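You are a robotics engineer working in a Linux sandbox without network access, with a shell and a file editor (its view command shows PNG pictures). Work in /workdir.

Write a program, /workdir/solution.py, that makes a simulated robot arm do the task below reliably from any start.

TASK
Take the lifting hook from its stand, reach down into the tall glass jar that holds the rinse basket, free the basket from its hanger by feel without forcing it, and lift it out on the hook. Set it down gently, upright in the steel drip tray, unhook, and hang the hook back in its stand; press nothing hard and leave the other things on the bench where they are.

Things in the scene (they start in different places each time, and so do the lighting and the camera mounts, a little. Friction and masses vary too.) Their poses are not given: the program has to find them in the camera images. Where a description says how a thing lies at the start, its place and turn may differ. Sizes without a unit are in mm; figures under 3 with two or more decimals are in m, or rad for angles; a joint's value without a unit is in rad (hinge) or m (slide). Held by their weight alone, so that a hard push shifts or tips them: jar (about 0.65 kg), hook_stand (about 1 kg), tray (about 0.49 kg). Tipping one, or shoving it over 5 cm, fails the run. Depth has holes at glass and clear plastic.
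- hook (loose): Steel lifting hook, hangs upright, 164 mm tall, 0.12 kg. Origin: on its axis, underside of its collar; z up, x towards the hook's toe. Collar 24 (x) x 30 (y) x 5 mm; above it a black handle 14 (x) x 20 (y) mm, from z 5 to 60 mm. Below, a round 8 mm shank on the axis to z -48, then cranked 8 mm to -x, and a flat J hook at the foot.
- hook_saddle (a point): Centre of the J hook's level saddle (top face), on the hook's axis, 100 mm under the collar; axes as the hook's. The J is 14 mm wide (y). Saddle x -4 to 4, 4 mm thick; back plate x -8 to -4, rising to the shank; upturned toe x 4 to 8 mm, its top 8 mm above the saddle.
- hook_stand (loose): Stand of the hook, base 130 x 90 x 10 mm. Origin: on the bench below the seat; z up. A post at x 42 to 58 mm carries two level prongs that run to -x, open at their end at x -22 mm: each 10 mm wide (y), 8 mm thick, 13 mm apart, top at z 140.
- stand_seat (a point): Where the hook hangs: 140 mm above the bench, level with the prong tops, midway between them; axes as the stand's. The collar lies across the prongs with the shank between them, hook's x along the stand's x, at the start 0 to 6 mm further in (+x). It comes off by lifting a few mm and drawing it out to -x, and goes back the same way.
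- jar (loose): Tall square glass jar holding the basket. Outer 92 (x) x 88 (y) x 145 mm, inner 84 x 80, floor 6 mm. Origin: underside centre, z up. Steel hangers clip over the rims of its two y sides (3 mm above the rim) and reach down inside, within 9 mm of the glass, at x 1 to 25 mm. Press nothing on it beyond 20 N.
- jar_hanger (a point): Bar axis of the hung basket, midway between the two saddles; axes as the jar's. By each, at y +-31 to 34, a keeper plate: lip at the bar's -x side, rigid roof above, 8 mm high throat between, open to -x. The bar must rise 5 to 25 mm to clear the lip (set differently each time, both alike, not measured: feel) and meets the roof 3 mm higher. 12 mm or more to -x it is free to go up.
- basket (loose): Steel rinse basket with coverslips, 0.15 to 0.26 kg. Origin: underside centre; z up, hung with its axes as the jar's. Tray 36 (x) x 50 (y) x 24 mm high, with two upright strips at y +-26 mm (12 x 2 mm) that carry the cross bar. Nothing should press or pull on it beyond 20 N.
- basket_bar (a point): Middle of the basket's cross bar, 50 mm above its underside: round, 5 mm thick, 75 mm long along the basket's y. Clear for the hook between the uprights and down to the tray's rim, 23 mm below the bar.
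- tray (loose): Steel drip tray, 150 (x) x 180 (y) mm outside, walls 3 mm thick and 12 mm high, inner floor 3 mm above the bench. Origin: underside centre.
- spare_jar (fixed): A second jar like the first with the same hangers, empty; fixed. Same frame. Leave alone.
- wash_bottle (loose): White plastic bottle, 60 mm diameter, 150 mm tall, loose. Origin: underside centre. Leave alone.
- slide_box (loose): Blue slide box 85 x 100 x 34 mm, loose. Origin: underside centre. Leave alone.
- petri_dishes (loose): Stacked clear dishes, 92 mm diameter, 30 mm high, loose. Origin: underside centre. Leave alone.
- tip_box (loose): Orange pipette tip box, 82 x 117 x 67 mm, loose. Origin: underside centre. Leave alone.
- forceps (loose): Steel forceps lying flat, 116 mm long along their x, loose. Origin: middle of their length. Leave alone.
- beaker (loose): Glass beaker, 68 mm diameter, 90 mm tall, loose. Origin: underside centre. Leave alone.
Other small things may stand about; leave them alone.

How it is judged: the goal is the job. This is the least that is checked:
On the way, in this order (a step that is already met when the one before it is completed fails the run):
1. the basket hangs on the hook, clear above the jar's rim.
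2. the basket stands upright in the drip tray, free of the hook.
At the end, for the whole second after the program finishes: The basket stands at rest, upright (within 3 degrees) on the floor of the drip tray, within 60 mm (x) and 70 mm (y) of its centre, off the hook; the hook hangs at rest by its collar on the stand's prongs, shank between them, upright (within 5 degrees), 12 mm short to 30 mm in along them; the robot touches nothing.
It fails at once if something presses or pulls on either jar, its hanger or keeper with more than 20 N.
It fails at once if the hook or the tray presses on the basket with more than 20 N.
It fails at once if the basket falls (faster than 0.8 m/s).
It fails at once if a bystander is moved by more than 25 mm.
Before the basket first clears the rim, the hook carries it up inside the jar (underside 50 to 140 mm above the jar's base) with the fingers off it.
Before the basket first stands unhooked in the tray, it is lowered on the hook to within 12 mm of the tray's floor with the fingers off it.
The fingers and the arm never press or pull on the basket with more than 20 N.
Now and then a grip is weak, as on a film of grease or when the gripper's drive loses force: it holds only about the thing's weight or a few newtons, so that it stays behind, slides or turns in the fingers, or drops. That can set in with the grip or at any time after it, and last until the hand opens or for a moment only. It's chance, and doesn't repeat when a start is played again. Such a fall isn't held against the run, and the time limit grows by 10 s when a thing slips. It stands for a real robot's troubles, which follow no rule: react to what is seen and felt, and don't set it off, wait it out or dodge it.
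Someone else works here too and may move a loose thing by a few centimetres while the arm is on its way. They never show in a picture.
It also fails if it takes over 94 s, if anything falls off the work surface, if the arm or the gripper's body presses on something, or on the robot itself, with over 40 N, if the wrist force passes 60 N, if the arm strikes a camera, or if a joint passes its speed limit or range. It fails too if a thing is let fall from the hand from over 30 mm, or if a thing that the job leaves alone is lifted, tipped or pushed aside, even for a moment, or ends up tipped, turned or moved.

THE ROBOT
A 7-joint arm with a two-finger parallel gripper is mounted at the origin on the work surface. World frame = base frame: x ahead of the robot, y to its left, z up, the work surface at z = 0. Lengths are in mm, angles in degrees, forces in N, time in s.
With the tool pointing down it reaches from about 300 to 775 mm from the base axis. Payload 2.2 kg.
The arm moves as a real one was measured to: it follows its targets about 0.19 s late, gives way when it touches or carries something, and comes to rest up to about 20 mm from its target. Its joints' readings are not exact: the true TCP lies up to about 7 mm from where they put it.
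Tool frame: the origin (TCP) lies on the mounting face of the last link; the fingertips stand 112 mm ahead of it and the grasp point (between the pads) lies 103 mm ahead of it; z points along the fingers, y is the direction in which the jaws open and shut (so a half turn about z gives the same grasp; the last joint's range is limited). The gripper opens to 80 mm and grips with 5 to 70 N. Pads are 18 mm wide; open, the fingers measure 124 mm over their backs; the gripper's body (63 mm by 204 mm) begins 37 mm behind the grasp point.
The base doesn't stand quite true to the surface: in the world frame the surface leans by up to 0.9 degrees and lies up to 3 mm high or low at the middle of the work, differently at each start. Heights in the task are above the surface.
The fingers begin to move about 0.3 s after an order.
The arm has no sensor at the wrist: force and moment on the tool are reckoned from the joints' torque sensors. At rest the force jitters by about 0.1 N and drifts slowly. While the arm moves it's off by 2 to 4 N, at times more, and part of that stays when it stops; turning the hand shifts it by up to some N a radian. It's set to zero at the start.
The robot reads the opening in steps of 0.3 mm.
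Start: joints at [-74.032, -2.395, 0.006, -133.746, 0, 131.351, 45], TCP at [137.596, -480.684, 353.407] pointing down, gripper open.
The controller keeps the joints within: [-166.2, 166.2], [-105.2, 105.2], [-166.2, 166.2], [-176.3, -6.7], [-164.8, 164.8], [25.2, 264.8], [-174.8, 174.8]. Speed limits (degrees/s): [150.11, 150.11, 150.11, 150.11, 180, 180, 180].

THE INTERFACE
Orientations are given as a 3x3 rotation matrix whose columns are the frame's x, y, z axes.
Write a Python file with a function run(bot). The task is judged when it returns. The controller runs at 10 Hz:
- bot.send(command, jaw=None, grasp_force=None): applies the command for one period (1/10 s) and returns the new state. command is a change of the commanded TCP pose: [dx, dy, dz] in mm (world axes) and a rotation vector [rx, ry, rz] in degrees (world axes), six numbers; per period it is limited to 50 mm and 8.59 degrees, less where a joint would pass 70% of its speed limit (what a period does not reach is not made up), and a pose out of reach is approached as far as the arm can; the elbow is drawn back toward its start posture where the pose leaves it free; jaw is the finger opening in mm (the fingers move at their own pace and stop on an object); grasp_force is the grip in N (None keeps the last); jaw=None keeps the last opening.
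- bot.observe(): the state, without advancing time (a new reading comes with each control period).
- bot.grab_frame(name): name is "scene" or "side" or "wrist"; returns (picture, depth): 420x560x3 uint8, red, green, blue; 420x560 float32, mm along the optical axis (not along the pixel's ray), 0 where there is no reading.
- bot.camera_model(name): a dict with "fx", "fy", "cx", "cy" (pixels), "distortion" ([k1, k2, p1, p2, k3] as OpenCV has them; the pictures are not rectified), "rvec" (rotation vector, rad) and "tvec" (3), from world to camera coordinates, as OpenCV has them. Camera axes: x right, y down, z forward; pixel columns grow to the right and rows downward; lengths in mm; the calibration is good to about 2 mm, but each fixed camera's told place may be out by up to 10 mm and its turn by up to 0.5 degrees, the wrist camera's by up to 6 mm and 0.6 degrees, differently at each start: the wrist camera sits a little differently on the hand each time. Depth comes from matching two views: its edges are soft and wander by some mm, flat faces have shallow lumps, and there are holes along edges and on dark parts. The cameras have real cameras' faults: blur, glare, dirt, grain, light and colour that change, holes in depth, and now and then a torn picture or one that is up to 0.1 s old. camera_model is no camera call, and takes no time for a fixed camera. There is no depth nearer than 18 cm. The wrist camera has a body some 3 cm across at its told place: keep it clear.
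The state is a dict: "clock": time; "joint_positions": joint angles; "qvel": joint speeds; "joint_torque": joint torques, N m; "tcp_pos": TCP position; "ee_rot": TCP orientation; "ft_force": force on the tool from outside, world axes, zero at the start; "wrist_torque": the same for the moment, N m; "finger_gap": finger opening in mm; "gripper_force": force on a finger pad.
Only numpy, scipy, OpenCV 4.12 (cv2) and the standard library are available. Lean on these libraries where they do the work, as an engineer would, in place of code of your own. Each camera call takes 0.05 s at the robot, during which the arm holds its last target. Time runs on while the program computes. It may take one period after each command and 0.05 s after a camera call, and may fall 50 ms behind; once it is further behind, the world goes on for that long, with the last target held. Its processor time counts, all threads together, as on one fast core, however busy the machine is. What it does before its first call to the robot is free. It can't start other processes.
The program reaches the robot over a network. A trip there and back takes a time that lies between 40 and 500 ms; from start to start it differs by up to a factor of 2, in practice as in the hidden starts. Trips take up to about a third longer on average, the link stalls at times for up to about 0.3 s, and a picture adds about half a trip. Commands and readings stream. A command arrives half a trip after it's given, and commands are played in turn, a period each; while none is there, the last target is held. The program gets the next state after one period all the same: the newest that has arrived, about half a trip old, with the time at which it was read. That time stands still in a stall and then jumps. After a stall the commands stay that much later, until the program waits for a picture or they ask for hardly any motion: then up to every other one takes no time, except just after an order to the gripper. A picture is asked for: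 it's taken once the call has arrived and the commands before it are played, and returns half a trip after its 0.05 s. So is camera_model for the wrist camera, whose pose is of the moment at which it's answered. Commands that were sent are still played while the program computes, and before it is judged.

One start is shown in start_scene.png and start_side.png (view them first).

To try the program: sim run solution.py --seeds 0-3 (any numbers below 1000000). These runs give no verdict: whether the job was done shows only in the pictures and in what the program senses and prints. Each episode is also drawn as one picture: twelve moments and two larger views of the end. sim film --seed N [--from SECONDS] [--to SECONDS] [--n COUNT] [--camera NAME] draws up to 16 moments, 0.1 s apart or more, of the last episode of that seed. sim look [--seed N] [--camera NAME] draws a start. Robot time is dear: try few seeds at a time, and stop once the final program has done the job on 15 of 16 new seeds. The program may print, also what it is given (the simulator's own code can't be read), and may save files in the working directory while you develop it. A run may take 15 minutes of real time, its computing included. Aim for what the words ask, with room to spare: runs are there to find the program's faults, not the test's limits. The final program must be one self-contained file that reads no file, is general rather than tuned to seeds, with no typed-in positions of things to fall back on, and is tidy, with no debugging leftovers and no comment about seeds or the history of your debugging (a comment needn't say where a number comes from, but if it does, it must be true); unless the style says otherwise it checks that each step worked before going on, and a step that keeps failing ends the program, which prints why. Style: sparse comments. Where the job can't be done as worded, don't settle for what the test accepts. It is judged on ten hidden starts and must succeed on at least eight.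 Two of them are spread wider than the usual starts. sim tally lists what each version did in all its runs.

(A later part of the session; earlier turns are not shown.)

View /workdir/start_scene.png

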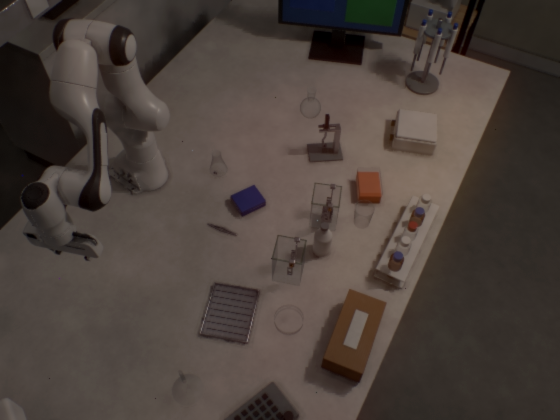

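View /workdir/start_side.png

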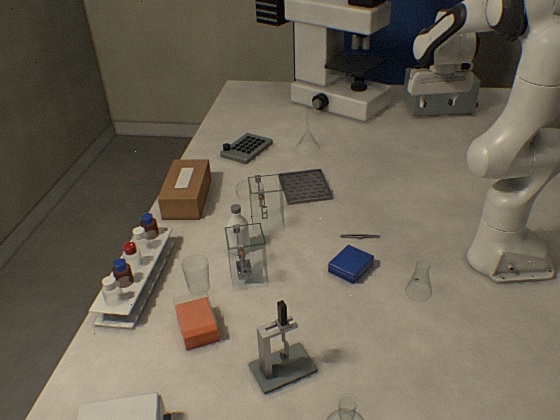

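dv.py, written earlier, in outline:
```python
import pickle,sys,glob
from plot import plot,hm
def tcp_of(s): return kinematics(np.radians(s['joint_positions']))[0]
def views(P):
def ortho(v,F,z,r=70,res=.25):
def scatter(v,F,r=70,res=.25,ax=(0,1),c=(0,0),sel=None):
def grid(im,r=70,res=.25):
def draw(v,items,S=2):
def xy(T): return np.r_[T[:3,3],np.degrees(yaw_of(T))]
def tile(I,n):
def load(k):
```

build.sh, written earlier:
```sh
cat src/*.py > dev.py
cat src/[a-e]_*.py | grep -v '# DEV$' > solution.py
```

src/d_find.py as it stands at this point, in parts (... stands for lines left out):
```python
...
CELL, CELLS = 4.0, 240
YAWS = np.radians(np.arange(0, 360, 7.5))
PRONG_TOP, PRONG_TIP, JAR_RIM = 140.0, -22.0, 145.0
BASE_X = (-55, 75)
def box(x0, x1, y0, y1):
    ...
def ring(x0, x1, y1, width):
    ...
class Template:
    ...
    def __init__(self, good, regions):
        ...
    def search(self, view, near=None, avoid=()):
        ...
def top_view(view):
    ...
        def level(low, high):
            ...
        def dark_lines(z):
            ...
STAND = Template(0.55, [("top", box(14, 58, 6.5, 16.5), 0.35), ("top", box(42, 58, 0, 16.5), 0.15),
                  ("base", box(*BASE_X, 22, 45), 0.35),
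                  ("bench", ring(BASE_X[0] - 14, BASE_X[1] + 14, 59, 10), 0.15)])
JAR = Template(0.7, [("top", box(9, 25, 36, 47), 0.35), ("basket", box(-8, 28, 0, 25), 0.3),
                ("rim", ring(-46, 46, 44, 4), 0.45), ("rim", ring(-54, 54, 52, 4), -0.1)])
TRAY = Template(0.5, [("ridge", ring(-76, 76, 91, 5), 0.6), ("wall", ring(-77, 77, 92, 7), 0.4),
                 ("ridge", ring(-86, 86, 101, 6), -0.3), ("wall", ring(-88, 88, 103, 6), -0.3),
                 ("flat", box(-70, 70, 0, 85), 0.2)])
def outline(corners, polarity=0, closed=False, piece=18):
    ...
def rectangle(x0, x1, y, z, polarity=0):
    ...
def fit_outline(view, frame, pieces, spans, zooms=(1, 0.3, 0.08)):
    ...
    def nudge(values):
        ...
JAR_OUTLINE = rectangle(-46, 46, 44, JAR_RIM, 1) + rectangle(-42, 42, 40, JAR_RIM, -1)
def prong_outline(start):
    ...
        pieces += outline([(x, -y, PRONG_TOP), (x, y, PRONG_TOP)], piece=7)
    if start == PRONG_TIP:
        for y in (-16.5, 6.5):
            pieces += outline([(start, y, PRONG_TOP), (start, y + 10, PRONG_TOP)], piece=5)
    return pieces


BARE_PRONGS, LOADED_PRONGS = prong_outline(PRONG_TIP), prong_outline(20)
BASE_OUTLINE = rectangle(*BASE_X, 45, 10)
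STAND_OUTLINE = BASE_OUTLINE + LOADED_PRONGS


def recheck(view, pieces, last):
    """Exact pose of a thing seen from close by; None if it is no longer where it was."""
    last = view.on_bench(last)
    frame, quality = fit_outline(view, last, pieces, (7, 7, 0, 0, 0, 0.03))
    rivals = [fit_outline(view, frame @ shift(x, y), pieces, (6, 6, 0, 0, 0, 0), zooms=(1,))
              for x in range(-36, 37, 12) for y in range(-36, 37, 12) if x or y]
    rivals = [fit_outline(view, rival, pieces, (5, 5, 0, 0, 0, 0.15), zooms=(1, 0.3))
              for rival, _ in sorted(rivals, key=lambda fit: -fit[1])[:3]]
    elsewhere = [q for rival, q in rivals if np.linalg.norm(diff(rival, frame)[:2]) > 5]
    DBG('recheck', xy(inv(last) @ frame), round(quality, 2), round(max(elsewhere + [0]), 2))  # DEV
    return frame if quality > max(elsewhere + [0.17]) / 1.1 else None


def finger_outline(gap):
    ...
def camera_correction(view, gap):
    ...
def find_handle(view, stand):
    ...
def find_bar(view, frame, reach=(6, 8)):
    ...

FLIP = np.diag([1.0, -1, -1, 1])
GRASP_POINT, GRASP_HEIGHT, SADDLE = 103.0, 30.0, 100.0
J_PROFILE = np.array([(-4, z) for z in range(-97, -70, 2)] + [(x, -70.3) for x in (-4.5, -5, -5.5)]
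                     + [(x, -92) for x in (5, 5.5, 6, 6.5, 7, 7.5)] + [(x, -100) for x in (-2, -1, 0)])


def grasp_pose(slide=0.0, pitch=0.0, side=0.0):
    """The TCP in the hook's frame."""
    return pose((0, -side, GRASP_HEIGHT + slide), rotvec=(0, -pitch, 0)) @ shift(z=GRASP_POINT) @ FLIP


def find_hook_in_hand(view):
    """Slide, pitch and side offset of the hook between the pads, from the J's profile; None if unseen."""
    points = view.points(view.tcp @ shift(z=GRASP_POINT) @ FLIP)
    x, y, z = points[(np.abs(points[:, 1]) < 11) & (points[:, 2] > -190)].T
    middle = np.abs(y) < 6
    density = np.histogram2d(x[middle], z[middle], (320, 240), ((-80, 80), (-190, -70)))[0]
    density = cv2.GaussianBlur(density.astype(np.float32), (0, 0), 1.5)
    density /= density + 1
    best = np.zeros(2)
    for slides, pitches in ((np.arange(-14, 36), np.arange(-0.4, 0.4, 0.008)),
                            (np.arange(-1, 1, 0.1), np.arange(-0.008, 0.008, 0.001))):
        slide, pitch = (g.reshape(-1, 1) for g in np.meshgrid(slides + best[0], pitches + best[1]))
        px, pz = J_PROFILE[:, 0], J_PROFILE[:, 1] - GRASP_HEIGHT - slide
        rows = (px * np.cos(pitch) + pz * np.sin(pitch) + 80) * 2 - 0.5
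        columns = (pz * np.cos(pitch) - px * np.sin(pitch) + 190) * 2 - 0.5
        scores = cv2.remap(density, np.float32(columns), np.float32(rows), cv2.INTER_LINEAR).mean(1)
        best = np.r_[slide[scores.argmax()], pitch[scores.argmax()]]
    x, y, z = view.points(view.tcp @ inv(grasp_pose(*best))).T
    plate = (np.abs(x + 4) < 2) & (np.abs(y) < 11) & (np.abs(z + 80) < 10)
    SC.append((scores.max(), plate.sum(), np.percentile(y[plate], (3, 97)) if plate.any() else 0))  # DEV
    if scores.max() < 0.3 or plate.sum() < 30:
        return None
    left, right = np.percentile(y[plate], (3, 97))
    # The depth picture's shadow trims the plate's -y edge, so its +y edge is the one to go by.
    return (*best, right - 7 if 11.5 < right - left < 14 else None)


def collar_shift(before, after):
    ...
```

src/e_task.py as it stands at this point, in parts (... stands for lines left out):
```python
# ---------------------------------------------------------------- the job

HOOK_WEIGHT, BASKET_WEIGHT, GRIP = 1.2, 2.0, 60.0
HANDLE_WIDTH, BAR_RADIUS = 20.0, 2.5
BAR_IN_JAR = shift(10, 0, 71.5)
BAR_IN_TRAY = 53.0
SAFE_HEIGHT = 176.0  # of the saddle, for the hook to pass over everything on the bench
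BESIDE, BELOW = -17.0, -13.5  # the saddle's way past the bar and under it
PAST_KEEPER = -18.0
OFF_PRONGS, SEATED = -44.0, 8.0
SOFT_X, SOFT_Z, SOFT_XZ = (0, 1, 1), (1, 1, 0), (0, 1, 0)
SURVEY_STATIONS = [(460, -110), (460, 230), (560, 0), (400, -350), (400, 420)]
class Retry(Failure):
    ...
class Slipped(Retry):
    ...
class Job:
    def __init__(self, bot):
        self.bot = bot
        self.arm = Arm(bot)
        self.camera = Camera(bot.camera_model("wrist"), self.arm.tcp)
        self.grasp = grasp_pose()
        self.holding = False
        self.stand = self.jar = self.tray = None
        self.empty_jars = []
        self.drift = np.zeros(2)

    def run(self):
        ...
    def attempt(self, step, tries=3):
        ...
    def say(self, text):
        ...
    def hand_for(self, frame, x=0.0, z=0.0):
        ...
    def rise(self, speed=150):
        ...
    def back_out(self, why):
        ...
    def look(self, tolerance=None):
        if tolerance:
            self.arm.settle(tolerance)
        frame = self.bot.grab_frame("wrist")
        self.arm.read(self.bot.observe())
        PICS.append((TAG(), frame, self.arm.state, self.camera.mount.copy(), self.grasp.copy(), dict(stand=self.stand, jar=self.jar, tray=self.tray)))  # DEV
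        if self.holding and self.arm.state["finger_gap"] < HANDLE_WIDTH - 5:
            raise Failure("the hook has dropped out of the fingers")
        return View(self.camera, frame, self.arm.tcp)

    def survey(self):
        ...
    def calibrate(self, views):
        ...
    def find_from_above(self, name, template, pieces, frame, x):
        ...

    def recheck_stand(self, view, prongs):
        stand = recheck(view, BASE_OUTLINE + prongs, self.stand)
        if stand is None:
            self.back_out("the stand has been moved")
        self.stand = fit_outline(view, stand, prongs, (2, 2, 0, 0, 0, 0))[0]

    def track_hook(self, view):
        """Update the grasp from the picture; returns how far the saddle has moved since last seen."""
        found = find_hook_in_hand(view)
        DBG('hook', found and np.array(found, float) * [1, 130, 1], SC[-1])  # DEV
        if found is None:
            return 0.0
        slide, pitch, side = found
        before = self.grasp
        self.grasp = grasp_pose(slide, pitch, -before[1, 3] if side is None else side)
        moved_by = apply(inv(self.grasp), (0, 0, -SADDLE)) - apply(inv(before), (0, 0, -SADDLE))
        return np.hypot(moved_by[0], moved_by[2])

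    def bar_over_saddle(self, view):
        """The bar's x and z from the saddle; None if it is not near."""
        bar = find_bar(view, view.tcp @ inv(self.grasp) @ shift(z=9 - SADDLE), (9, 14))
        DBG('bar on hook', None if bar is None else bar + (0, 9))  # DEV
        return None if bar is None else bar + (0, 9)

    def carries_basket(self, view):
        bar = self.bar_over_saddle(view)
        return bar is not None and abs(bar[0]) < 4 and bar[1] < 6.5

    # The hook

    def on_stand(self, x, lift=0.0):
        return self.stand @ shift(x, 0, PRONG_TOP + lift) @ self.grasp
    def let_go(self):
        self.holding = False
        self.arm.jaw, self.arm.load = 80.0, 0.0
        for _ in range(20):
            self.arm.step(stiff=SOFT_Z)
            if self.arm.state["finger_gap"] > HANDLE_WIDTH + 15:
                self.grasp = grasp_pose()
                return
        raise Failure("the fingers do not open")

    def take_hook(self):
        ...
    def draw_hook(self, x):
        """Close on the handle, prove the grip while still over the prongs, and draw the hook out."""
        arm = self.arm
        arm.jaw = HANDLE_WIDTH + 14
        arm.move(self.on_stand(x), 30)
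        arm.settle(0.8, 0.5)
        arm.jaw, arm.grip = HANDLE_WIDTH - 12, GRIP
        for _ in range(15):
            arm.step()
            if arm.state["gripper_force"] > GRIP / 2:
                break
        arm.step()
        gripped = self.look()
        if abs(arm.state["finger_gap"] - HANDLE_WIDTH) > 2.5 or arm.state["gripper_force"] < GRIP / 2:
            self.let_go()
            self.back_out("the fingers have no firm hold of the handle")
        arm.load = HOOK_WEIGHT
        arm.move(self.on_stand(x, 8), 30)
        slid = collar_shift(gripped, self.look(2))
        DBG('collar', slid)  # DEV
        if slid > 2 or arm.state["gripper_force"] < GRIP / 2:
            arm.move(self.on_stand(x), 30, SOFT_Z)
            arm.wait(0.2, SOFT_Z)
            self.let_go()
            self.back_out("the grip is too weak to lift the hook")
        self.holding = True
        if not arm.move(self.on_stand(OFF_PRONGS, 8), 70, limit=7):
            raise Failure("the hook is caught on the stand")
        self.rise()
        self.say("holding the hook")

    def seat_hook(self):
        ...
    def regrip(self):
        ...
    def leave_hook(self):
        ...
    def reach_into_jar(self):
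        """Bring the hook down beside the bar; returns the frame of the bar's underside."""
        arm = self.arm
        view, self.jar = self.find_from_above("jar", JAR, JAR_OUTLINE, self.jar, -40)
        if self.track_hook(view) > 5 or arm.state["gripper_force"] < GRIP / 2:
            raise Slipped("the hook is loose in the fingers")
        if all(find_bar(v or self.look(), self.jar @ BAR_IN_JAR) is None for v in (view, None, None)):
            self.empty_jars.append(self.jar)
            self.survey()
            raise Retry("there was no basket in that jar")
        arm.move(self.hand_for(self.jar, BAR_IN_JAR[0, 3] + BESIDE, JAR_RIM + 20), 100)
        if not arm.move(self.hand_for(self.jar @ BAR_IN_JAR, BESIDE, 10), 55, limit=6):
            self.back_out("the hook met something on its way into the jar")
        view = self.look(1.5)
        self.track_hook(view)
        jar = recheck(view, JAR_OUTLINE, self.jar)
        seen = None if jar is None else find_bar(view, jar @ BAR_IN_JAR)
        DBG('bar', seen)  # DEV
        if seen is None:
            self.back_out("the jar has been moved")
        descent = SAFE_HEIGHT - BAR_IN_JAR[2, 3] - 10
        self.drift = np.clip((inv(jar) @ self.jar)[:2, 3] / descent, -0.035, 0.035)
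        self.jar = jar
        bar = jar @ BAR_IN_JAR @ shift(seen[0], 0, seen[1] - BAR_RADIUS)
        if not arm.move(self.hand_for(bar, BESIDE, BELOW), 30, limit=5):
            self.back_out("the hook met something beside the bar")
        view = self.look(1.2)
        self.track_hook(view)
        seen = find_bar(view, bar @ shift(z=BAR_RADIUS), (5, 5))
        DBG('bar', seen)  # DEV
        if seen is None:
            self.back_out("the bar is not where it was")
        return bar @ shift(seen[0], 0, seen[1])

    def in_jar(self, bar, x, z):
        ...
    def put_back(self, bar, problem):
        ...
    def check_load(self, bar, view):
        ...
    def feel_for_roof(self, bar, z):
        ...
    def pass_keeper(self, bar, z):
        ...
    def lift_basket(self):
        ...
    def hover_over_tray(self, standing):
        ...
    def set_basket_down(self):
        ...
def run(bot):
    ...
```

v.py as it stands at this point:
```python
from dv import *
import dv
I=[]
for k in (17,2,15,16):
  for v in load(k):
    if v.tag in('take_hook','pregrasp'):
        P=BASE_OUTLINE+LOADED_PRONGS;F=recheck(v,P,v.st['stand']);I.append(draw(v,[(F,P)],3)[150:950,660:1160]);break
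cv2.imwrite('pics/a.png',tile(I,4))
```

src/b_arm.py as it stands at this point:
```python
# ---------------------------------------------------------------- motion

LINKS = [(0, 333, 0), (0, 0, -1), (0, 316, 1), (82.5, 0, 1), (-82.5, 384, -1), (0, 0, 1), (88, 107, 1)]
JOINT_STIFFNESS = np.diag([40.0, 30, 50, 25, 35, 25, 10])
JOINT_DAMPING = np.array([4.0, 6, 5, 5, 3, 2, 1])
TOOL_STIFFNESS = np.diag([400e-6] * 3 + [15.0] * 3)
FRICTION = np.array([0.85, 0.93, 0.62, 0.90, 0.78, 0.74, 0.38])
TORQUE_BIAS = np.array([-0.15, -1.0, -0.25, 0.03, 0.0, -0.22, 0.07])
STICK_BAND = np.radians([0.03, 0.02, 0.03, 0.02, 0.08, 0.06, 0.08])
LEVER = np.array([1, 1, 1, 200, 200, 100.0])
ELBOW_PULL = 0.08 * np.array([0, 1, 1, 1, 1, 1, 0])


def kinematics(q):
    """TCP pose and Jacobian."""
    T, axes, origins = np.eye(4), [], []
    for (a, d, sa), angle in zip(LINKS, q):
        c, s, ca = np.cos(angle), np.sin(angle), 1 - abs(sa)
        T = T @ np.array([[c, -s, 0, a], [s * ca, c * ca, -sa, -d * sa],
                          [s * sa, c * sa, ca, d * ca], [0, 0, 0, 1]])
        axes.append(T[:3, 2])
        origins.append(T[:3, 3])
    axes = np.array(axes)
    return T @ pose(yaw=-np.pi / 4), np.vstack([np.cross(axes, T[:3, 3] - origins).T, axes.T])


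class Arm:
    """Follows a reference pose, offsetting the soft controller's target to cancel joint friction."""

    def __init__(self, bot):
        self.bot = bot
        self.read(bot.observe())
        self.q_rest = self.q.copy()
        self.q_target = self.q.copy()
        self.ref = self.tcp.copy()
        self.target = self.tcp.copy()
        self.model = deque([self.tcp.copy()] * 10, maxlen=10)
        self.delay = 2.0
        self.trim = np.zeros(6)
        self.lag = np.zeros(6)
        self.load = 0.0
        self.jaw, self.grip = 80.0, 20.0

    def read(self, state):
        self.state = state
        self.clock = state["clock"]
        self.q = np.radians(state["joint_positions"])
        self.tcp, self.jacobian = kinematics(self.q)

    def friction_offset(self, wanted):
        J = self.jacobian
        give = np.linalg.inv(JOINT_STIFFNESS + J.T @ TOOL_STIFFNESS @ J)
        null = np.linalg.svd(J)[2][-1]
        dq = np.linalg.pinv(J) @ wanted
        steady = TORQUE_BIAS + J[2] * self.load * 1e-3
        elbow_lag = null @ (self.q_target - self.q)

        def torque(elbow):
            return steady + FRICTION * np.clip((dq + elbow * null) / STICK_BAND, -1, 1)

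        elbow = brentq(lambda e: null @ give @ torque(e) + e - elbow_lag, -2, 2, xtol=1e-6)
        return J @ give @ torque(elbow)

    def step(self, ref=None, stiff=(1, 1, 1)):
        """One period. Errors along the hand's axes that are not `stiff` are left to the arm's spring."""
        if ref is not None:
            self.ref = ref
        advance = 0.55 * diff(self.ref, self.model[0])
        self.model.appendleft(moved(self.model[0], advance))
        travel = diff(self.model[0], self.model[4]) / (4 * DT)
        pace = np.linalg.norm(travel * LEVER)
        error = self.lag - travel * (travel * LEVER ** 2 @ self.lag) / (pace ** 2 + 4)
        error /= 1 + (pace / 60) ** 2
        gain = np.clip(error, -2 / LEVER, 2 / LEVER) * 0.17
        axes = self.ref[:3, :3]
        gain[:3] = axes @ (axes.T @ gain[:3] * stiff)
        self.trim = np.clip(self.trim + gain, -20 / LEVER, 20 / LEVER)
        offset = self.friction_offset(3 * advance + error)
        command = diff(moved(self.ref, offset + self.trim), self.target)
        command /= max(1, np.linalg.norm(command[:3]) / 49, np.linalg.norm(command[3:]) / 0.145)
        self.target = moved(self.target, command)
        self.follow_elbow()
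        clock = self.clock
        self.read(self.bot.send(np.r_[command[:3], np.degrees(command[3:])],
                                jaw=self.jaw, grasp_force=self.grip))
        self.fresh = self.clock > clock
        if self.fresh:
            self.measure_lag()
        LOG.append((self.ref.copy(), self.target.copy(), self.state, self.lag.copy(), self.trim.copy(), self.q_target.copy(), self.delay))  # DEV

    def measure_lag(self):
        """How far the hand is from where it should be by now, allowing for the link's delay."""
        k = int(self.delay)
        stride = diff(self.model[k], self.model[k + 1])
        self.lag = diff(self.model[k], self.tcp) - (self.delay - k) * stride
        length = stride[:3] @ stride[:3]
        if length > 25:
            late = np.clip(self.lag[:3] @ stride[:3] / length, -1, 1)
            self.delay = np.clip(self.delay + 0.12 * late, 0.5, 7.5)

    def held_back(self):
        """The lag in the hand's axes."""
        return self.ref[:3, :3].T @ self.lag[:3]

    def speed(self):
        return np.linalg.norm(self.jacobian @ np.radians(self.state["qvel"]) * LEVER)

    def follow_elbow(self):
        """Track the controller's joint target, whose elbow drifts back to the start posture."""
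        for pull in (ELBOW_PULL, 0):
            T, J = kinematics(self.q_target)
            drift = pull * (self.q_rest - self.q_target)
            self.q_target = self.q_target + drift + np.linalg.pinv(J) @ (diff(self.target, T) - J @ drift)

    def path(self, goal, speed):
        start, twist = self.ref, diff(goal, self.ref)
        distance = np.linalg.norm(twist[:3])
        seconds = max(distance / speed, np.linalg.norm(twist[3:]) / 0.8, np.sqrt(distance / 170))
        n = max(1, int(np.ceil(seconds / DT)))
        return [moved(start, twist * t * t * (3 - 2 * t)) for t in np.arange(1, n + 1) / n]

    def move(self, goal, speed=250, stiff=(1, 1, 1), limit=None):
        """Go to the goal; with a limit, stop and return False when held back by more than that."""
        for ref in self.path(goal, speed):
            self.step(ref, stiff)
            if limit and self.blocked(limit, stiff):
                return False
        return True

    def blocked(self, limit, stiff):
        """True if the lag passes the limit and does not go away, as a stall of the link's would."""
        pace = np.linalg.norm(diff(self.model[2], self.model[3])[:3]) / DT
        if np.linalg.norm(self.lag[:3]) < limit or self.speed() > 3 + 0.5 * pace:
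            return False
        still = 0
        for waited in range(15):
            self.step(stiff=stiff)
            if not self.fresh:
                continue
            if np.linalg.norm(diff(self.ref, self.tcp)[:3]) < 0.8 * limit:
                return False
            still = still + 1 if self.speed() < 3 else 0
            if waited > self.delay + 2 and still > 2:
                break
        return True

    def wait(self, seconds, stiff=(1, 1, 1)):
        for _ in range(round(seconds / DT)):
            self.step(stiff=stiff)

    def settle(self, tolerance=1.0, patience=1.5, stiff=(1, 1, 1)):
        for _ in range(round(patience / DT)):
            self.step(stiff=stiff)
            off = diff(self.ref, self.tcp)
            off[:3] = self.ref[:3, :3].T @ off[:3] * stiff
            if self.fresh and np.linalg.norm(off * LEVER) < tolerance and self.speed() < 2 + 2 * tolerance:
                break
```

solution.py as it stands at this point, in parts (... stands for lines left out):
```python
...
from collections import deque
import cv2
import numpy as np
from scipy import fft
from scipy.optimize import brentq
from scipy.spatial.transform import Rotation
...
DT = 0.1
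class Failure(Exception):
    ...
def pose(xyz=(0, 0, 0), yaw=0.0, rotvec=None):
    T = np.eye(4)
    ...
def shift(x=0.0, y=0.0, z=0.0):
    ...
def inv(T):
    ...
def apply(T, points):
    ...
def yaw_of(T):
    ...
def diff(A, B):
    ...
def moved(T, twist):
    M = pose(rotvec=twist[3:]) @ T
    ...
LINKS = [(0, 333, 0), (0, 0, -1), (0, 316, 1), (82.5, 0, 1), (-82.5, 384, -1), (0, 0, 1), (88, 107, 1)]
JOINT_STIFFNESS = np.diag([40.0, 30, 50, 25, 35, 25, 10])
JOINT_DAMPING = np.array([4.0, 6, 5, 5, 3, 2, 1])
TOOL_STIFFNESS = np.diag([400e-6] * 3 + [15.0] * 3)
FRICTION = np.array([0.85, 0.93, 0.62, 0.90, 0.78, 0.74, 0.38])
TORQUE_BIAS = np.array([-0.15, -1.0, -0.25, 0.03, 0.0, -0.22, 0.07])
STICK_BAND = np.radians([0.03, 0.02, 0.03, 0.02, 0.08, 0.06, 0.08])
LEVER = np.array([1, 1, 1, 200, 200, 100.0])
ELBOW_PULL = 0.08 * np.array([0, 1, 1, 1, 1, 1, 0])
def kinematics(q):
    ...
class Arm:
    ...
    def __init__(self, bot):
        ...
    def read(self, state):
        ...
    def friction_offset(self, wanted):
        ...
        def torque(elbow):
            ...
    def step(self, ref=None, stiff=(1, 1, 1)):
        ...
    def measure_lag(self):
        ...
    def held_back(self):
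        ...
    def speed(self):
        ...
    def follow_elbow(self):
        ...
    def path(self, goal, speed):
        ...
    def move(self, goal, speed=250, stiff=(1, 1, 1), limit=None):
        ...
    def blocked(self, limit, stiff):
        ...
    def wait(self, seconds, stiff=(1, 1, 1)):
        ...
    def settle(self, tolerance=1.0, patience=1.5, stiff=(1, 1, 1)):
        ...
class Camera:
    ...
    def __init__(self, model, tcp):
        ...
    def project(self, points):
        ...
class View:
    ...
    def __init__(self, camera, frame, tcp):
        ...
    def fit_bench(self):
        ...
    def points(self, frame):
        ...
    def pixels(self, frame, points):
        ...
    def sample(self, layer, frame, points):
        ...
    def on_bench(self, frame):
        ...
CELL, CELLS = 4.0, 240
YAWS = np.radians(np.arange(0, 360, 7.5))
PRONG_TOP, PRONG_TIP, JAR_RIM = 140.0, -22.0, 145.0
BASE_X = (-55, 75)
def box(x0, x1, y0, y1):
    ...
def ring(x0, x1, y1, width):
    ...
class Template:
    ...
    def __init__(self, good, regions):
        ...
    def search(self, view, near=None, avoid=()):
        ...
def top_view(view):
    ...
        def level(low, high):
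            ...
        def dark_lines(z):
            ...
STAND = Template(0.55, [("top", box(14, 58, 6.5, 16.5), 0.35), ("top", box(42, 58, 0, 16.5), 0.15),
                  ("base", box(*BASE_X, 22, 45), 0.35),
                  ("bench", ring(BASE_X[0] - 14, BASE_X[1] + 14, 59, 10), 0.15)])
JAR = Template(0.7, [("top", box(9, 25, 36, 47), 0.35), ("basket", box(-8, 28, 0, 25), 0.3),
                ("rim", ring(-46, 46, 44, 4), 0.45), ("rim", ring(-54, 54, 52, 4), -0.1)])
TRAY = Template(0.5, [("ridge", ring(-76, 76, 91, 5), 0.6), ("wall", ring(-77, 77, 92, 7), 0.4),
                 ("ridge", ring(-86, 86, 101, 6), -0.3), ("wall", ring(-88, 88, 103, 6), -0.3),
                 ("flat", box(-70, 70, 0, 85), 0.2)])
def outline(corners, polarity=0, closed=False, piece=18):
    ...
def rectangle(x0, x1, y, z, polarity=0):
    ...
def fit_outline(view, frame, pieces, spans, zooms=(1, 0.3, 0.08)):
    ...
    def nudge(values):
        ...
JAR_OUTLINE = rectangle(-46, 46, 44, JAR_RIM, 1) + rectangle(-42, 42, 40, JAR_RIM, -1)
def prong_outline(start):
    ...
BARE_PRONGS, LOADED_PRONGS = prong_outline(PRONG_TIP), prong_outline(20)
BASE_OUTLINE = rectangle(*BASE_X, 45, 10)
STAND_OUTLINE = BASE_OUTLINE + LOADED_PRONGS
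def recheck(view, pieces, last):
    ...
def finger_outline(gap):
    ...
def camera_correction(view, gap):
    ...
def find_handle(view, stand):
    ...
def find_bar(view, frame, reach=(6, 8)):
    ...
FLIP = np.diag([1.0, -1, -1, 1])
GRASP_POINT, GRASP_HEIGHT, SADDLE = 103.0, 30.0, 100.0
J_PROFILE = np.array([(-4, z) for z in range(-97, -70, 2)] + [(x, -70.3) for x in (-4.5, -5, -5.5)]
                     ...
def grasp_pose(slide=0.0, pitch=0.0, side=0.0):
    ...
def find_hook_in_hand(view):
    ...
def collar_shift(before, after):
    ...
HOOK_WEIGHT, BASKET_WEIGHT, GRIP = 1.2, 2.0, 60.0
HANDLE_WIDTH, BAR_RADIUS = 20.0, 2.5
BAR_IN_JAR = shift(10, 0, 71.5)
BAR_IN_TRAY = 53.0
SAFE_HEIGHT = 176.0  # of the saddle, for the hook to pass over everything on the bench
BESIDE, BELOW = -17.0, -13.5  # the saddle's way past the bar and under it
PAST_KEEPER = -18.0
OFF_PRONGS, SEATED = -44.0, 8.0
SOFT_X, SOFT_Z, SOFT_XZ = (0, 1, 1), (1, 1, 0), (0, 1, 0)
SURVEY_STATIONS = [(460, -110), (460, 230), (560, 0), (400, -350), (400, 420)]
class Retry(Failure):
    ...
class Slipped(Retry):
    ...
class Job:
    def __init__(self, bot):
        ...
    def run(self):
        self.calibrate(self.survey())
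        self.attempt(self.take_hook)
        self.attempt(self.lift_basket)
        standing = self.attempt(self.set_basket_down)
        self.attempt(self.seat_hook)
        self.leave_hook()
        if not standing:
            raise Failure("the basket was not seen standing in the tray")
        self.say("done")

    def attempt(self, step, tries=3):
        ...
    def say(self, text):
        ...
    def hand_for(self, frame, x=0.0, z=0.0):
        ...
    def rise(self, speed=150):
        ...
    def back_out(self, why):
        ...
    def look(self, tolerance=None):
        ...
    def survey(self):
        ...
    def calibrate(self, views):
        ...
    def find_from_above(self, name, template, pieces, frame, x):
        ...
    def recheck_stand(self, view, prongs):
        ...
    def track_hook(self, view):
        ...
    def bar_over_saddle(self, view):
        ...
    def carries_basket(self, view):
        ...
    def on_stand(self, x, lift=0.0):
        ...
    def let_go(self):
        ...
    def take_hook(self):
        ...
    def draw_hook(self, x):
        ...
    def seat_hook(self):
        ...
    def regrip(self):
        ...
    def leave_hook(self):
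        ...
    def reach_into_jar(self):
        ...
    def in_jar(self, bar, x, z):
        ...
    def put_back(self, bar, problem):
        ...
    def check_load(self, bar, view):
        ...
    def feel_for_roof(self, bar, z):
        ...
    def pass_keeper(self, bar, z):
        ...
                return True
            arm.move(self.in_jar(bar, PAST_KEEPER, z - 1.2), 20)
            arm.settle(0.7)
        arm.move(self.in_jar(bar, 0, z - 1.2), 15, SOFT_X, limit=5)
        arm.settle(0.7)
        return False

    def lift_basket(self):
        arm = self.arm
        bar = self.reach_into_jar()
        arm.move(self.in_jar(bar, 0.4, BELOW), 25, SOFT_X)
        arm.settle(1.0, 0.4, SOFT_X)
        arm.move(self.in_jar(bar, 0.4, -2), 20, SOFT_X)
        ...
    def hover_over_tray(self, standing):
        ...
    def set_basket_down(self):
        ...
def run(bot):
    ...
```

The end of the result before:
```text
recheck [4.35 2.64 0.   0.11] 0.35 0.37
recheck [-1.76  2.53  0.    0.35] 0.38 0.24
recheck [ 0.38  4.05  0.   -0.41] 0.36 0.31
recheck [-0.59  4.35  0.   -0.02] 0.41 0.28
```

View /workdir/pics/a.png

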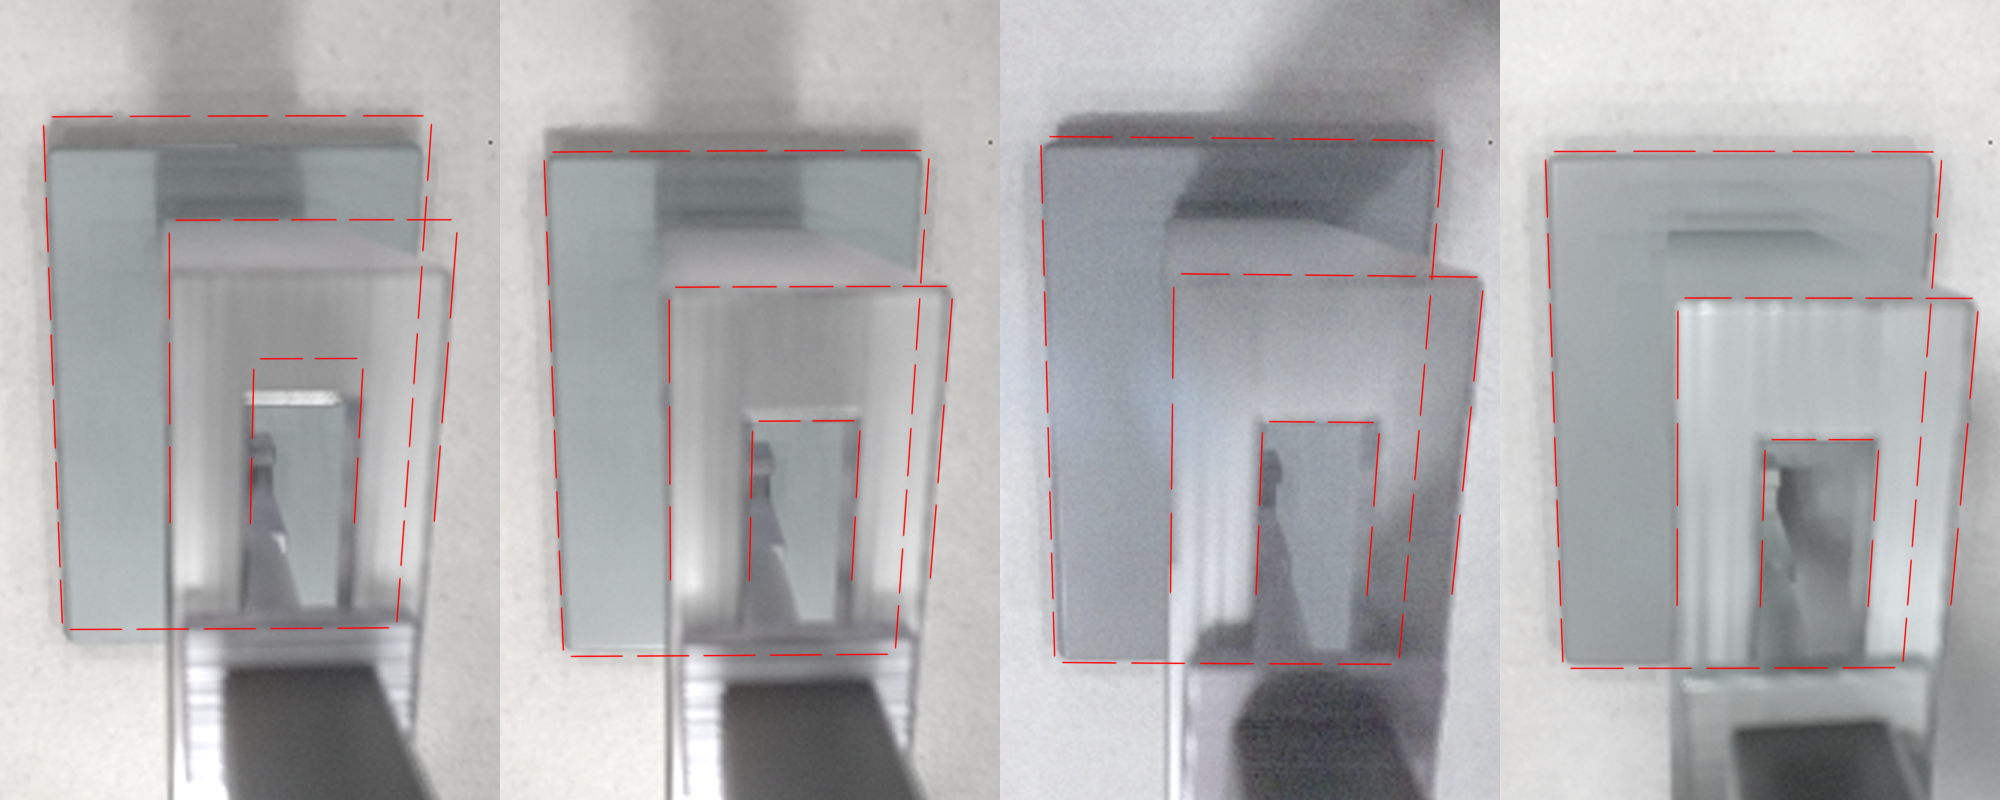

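```bash
cd /workdir; python3 - <<'E'
s=open('src/d_find.py').read()
a=s.index("BARE_PRONGS, LOADED");b=s.index("def recheck")
s=s[:a]+'''def hanging_outline(x):
    """The prongs with the hook on them at x: also the front edges of its collar and handle."""
    return (prong_outline(x + 18) + outline([(x + 12, -11, PRONG_TOP + 5), (x + 12, 11, PRONG_TOP + 5)], piece=8)
            + outline([(x + 7, -7, PRONG_TOP + 5), (x + 7, 7, PRONG_TOP + 5)], 1, piece=5))


STAND_OUTLINE = rectangle(*BASE_X, 45, 10) + prong_outline(20)
# What the prongs leave to be seen of the base when the camera is just over them.
BASE_FROM_CLOSE = outline([(BASE_X[1], -30, 10), (BASE_X[1], 45, 10), (BASE_X[0], 45, 10), (BASE_X[0], 20, 10)],
                          piece=26)


'''+s[b:]
s=s.replace('''    elsewhere = [q for rival, q in rivals if np.linalg.norm(diff(rival, frame)[:2]) > 5]
''','''    for rival, rival_quality in rivals:
        if rival_quality > quality and np.linalg.norm(diff(rival, last)[:2]) < 8:
            frame, quality = rival, rival_quality
    elsewhere = [q for rival, q in rivals if np.linalg.norm(diff(rival, frame)[:2]) > 5]
''')
a=s.index("def grasp_pose");b=s.index("def find_hook_in_hand")
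s=s[:a]+'''def grasp_pose(slide=0.0, pitch=0.0, ahead=0.0, side=0.0):
    """The TCP in the hook's frame."""
    return pose((-ahead, -side, GRASP_HEIGHT + slide), rotvec=(0, -pitch, 0)) @ shift(z=GRASP_POINT) @ FLIP


'''+s[b:]
open('src/d_find.py','w').write(s)
s=open('src/e_task.py').read()
s=s.replace("recheck(view, BASE_OUTLINE + prongs","recheck(view, BASE_FROM_CLOSE + prongs").replace("LOADED_PRONGS","hanging_outline(x)").replace("BARE_PRONGS","prong_outline(PRONG_TIP)")
a=s.index("    def track_hook");b=s.index("    def bar_over_saddle")
s=s[:a]+'''    def track_hook(self, view):
        """Update the grasp from the picture; returns how far the hook has slipped since last seen.

        A small offset at first sight is just where the pads closed; any later one is a turn in them.
        """
        found = find_hook_in_hand(view)
        DBG('hook', found and np.array(found, float) * [1, 130, 1], SC[-1])  # DEV
        if found is None:
            return 0.0
        slide, pitch, side = found
        length = SADDLE + GRASP_HEIGHT + slide
        if self.offset is None:
            self.offset = np.array([np.clip(-pitch * length, -6, 6), 0])
            self.grasp = grasp_pose(0, 0, *self.offset)
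        if side is not None:
            self.offset[1] = side
        before, self.grasp = self.grasp, grasp_pose(slide, pitch + self.offset[0] / length, *self.offset)
        slip = apply(inv(self.grasp) - inv(before), (0, 0, -SADDLE))
        return np.hypot(slip[0], slip[2])

'''+s[b:]
s=s.replace("        self.grasp = grasp_pose()\n        self.holding = False","        self.grasp, self.offset = grasp_pose(), None\n        self.holding = False")
s=s.replace("                self.grasp = grasp_pose()\n","                self.grasp, self.offset = grasp_pose(), None\n")
open('src/e_task.py','w').write(s)
E
cat > v.py <<'E'
from dv import *
import dv
I=[]
for k in range(1,18):
  V=load(k)
  for i,v in enumerate(V):
    if v.tag in('take_hook','pregrasp'):
        x=find_handle(V[i-1],v.st['stand']);pr=hanging_outline(x);used=(inv(v.st['stand'])@V[i+1].st['stand'])[0,3]
        h=[h for h in map(find_hook_in_hand,V[i+3:i+5]) if h][0];ex='truth x %.1f'%(used-h[1]*130)
    elif v.tag in('front','seat_hook'): pr=prong_outline(PRONG_TIP);ex=''
    else: continue
    P=BASE_FROM_CLOSE+pr;J=v.st['stand']
    dv.DBG=lambda *a:print(k,v.tag,*a[1:],ex,end=' ');F=recheck(v,P,J);dv.DBG=lambda *a:0
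    if F is None:print('REJECT');continue
    print(xy(inv(F)@fit_outline(v,F,pr,(2,2,0,0,0,0))[0])[:2],'false',[d for d in [(15,0,0),(-16,0,0),(0,14,0),(-20,10,-.1),(30,0,0)] if (r:=recheck(v,P,J@pose((*d[:2],0),d[2]))) is not None and np.linalg.norm(diff(r,F)[:2])>2])
E
python3 v.py
```

```text
1 pregrasp [-2.31  2.38  0.    0.09] 0.44 0.28 truth x -1.6 [-0.03 -0.03] false []
1 front [-1.55  2.42 -0.    0.08] 0.43 0.28  [-0.09  0.79] false []
2 pregrasp [-1.79  2.53  0.    0.28] 0.47 0.27 truth x -1.0 [ 0.05 -0.03] false []
2 front [-1.27  3.39  0.   -0.03] 0.3 0.28  [-0.01 -0.03] false [(-16, 0, 0)]
3 pregrasp [-3.4   2.03  0.    0.44] 0.54 0.3 truth x -1.5 [ 1.81 -0.03] false []
3 front [-1.06  2.8  -0.   -0.13] 0.4 0.38  [-0.01 -0.03] false [(-16, 0, 0)]
4 pregrasp [-2.21  1.29  0.    1.17] 0.33 0.24 truth x -1.1 [0.17 0.21] false []
4 front [-1.55  2.86 -0.    0.42] 0.44 0.3  [-0.11 -0.03] false []
5 pregrasp [ 0.36  3.45 -0.    0.67] 0.47 0.31 truth x 0.2 [-0.05  0.03] false []
5 front [-0.48  4.54  0.    1.18] 0.36 0.33  [ 0.05 -0.07] false [(-16, 0, 0)]
6 pregrasp [-1.89  3.35  0.    0.28] 0.45 0.32 truth x -0.9 [-0.43  0.03] false []
6 front [-1.83  4.9   0.   -0.6 ] 0.41 0.34  [-0.01 -0.03] false []
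7 pregrasp [-2.17  4.9  -0.   -0.26] 0.42 0.27 truth x 0.0 [-0.46 -1.37] false []
7 front [-0.49  4.52  0.    0.4 ] 0.43 0.24  [-0.03 -0.07] false []
8 pregrasp [0.43 3.99 0.   0.2 ] 0.38 0.35 truth x 0.9 [-0.03 -0.03] false []
8 front [ 0.87  3.29  0.   -0.21] 0.3 0.26  [-0.03 -0.03] false []
8 front [-0.07  4.09 -0.    0.18] 0.3 0.28  [-0.53  0.03] false [(-16, 0, 0)]
9 pregrasp [-1.78  4.09 -0.    0.09] 0.36 0.27 truth x -2.0 [-1.27  0.03] false []
9 front [-1.5   3.71  0.    1.22] 0.4 0.32  [-0.03  0.03] false []
10 pregrasp [1.41 5.07 0.   0.33] 0.42 0.25 truth x 1.1 [-1.47 -0.03] false []
10 front [ 0.74  4.42 -0.    0.29] 0.43 0.29  [ 0.11 -0.05] false []
11 pregrasp [-2.86  1.95  0.    0.01] 0.42 0.28 truth x -1.5 [ 0.05 -0.03] false []
11 front [-2.16  2.86  0.    0.43] 0.41 0.27  [-0.05 -0.03] false []
12 pregrasp [-2.69  3.93 -0.   -0.99] 0.37 0.28 truth x -2.0 [-0.35 -0.07] false []
12 front [-2.63  3.66  0.   -1.4 ] 0.39 0.27  [ 0.02 -0.03] false []
13 take_hook [-0.26  2.47  0.    1.71] 0.38 0.28 truth x 0.9 [-0.15  0.05] false []
13 seat_hook [-0.1   4.09  0.    0.05] 0.36 0.3  [-0.97  0.03] false []
14 take_hook [-3.17  2.21 -0.    0.7 ] 0.36 0.29 truth x -2.3 [ 0.05 -0.07] false []
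14 seat_hook [-3.06  3.66 -0.   -1.25] 0.38 0.27  [ 0.05 -0.03] false []
15 take_hook [0.49 3.76 0.   0.11] 0.38 0.29 truth x 0.1 [-0.03 -0.07] false []
15 seat_hook [-0.1   3.72  0.   -0.01] 0.31 0.25  [-0.17  0.09] false []
16 take_hook [-1.01  4.74 -0.   -0.61] 0.46 0.29 truth x -0.1 [-0.43 -0.03] false []
16 seat_hook [-1.49  4.59 -0.    0.32] 0.36 0.31  [-0.01 -0.03] false []
17 take_hook [-2.54  2.38  0.    0.13] 0.45 0.26 truth x -1.3 [ 0.05 -0.03] false []
17 seat_hook [-2.1   3.39  0.    0.96] 0.38 0.32  [-0.03 -0.03] false []
17 seat_hook [-4.84  2.9   0.    0.04] 0.42 0.31  [ 0.05 -0.03] false []
17 seat_hook [-2.16  2.8   0.    0.08] 0.38 0.3  [-0.03 -0.03] false []
```

```bash
cd /workdir; sed -i 's/pieces, (7, 7, 0, 0, 0, 0.03))/pieces, (7, 8, 0, 0, 0, 0.03))/; s/diff(rival, last)\[:2\]) < 8/diff(rival, last)[:2]) < 10/' src/d_find.py; cat > v.py <<'E'
from dv import *
for k in range(1,17):
  V=load(k);r=[];j=[]
  for i,v in enumerate(V):
    if v.tag in('grasped','raised','draw_hook'):
        J=v.st['stand'];r.append(xy(inv(J)@fit_outline(v,J,prong_outline(24),(3,3,0,0,0,0))[0])[:2])
    if v.tag in('beside','lifted','roof','lift_basket') and v.tcp[2,3]<400:
        J=v.st['jar'];j.append(xy(inv(J)@fit_outline(v,J,JAR_OUTLINE,(5,5,0,0,0,.02))[0])[:2])
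  print(k,*r,'|',*j)
E
python3 v.py; sh build.sh; sed -n '/^# fault/,$p' fault.py > f1.txt; cat dev.py f1.txt > fault.py; sim run fault.py --seeds 4
```

```text
1 [-0.02  0.67] [-0.02  0.49] | [0.35 1.93] [0.19 1.51] [-0.05 -0.06]
2 [0.28 0.88] [0.49 0.76] | [-0.8   1.93] [-0.08  1.31] [0.69 1.19]
3 [0.28 0.19] [ 0.1  -0.02] | [0.35 1.46] [0.39 0.78] [ 0.46 -0.03]
4 [-0.02  0.28] [0.49 0.1 ] | [-0.76  1.39] [0.26 1.  ] [0.46 0.05]
5 [-0.02  0.07] [ 0.46 -0.11] | [0.07 1.24] [0.39 0.65] [ 0.7  -0.26]
6 [0.07 0.19] [-0.23  0.07] | [0.  0.8] [ 0.35 -0.11] [ 0.74 -1.05]
7 [ 1.18 -0.62] [ 1.   -0.95] | [-0.15  2.32] [0.04 1.5 ] [0.5  0.73]
8 [-0.41 -0.02] [-0.17 -0.14] | [0.23 0.2 ] [ 0.57 -0.51] [ 1.04 -0.61]
9 [0.28 0.37] [0.49 0.07] | [-0.07  0.65] [ 0.35 -0.19] [ 0.43 -0.78]
10 [0.16 0.07] [-0.23 -0.02] | [-0.5   2.65] [0.04 1.61] [ 0.16 -0.15]
11 [ 0.37 -0.04] [ 0.46 -0.16] | [-0.54  0.65] [0.04 0.04] [ 0.54 -1.04]
12 [-0.02 -0.02] [-0.41 -0.11] | [-0.15  2.04] [-0.08  1.54] [0.58 0.74] [3.15 0.73] [3.11 0.74] [-0.43  2.31] [-0.11  1.73] [0.43 0.97]
13 [0.1  0.16] [-0.04  0.28] | [-0.03  2.08] [-0.07  1.73]
14 [0.17 0.19] [-0.13  0.07] | [0.11 0.  ] [ 0.43 -0.96]
15 [-0.34 -0.41] [-0.02 -0.11] | [ 0.07 -0.3 ] [ 0.65 -0.32]
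16 [-0.41  0.09] [-0.53 -0.11] | [-0.    0.74] [ 0.61 -0.15]
seed 4: ran (31.84 s, 0.75 s of it while the program computed)
  peaks (forces smoothed over 0.04 s; joint_speed as a share of its limit): {'wrist_N': 3.89, 'joint_speed': 0.31}
  printed:
     14.3 s  holding the hook
    Stopped: the hook has dropped out of the fingers.
    saved 18
seed 4 drawn, picture: /workdir/pics/film_30_4.png
1 run
```

```bash
cd /workdir; sim film --seed 4 --from 24.5 --to 27 --n 8 --camera wrist
```

View /workdir/pics/film_30_4.png

```text
picture: /workdir/pics/part_0_4.png
```

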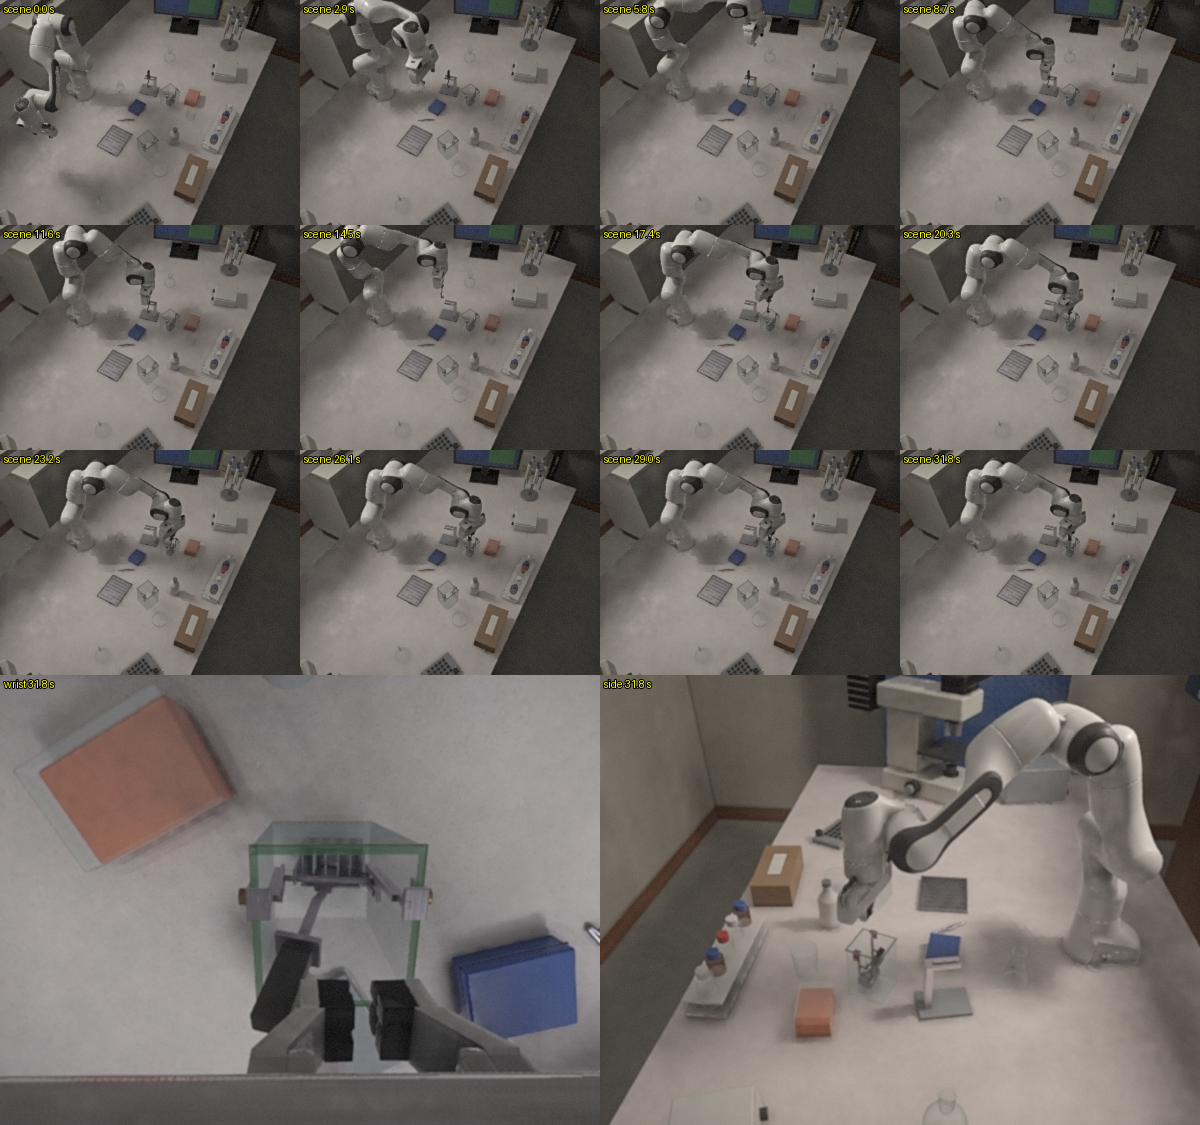

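```bash
cd /workdir; python3 - <<'E'
s=open('src/e_task.py').read()
s=s.replace('''        if self.holding and self.arm.state["finger_gap"] < HANDLE_WIDTH - 5:
            raise Failure("the hook has dropped out of the fingers")
''','').replace("        self.holding = False\n        self.stand =","        self.stand =").replace("        self.holding = False\n","        self.arm.holding = False\n").replace("self.holding = True","arm.holding = True")
s=s.replace('''        descent = SAFE_HEIGHT - BAR_IN_JAR[2, 3] - 10
        self.drift = np.clip((inv(jar) @ self.jar)[:2, 3] / descent, -0.035, 0.035)
        self.jar = jar
''','')
s=s.replace('''        return bar @ shift(seen[0], 0, seen[1])
''','''        side = (inv(jar) @ fit_outline(view, jar, JAR_OUTLINE, (2, 3, 0, 0, 0, 0))[0])[1, 3]
        jar = jar @ shift(y=side)
        descent = SAFE_HEIGHT - BAR_IN_JAR[2, 3] - BELOW
        self.drift = np.clip((inv(jar) @ self.jar)[:2, 3] / descent, -0.04, 0.04)
        return bar @ shift(seen[0], side, seen[1])
''')
s=s.replace("HANDLE_WIDTH, BAR_RADIUS = 20.0, 2.5","BAR_RADIUS = 2.5")
open('src/e_task.py','w').write(s)
s=open('src/b_arm.py').read()
s=s.replace("        self.jaw, self.grip = 80.0, 20.0\n","        self.jaw, self.grip = 80.0, 20.0\n        self.holding = False\n        self.fresh = True\n")
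s=s.replace("        self.tcp, self.jacobian = kinematics(self.q)\n","        self.tcp, self.jacobian = kinematics(self.q)\n")
s=s.replace("            self.measure_lag()\n","            self.measure_lag()\n        if self.holding and self.state[\"finger_gap\"] < HANDLE_WIDTH - 6:\n            raise Failure(\"the hook has dropped out of the fingers\")\n")
open('src/b_arm.py','w').write(s)
s=open('src/a_head.py').read()
s=s.replace("DT = 0.1\n","DT = 0.1\nHANDLE_WIDTH = 20.0\n");open('src/a_head.py','w').write(s)
E
sh build.sh; cat dev.py - > fault.py <<'E'
_feel = Job.feel_for_roof; DONE = []
def feel(self, bar, z):
    if not DONE:
        DONE.append(1); a = self.arm
        for i in range(3): z += .9; a.step(self.in_jar(bar, 0, z), SOFT_Z)
        a.jaw = 20.0; a.grip = 5; a.step(stiff=SOFT_Z); a.jaw = 8; a.grip = 60
        z = _feel(self, bar, z)
        print('slid', self.track_hook(self.look())); self.put_back(bar, Slipped('injected'))
    return _feel(self, bar, z)
Job.feel_for_roof = feel
E
cat dev.py - > fault2.py <<'E'
_feel = Job.feel_for_roof; DONE = []
def feel(self, bar, z):
    if not DONE:
        DONE.append(1); return z + 3
    return _feel(self, bar, z)
Job.feel_for_roof = feel
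E
sim run fault.py --seeds 4 & sim run fault2.py --seeds 7; wait
```

```text
seed 7: ran (29.97 s, 0.7 s of it while the program computed)
  peaks (forces smoothed over 0.04 s; joint_speed as a share of its limit): {'wrist_N': 10.75, 'joint_speed': 0.24}
  printed:
     14.2 s  holding the hook
     24.8 s  felt the roof 6.5 mm up
    Stopped: the basket is caught on its way out of the jar.
    saved 19
seed 7 drawn, picture: /workdir/pics/film_32_7.png
1 run
seed 4: ran (37.89 s, 1.1 s of it while the program computed)
  peaks (forces smoothed over 0.04 s; joint_speed as a share of its limit): {'wrist_N': 11.32, 'joint_speed': 0.3}
  printed:
     14.4 s  holding the hook
     30.7 s  the grip gives way under the basket; taking a new grip
    Stopped: the stand is not to be found where it was.
    saved 20
seed 4 drawn, picture: /workdir/pics/film_31_4.png
1 run
```

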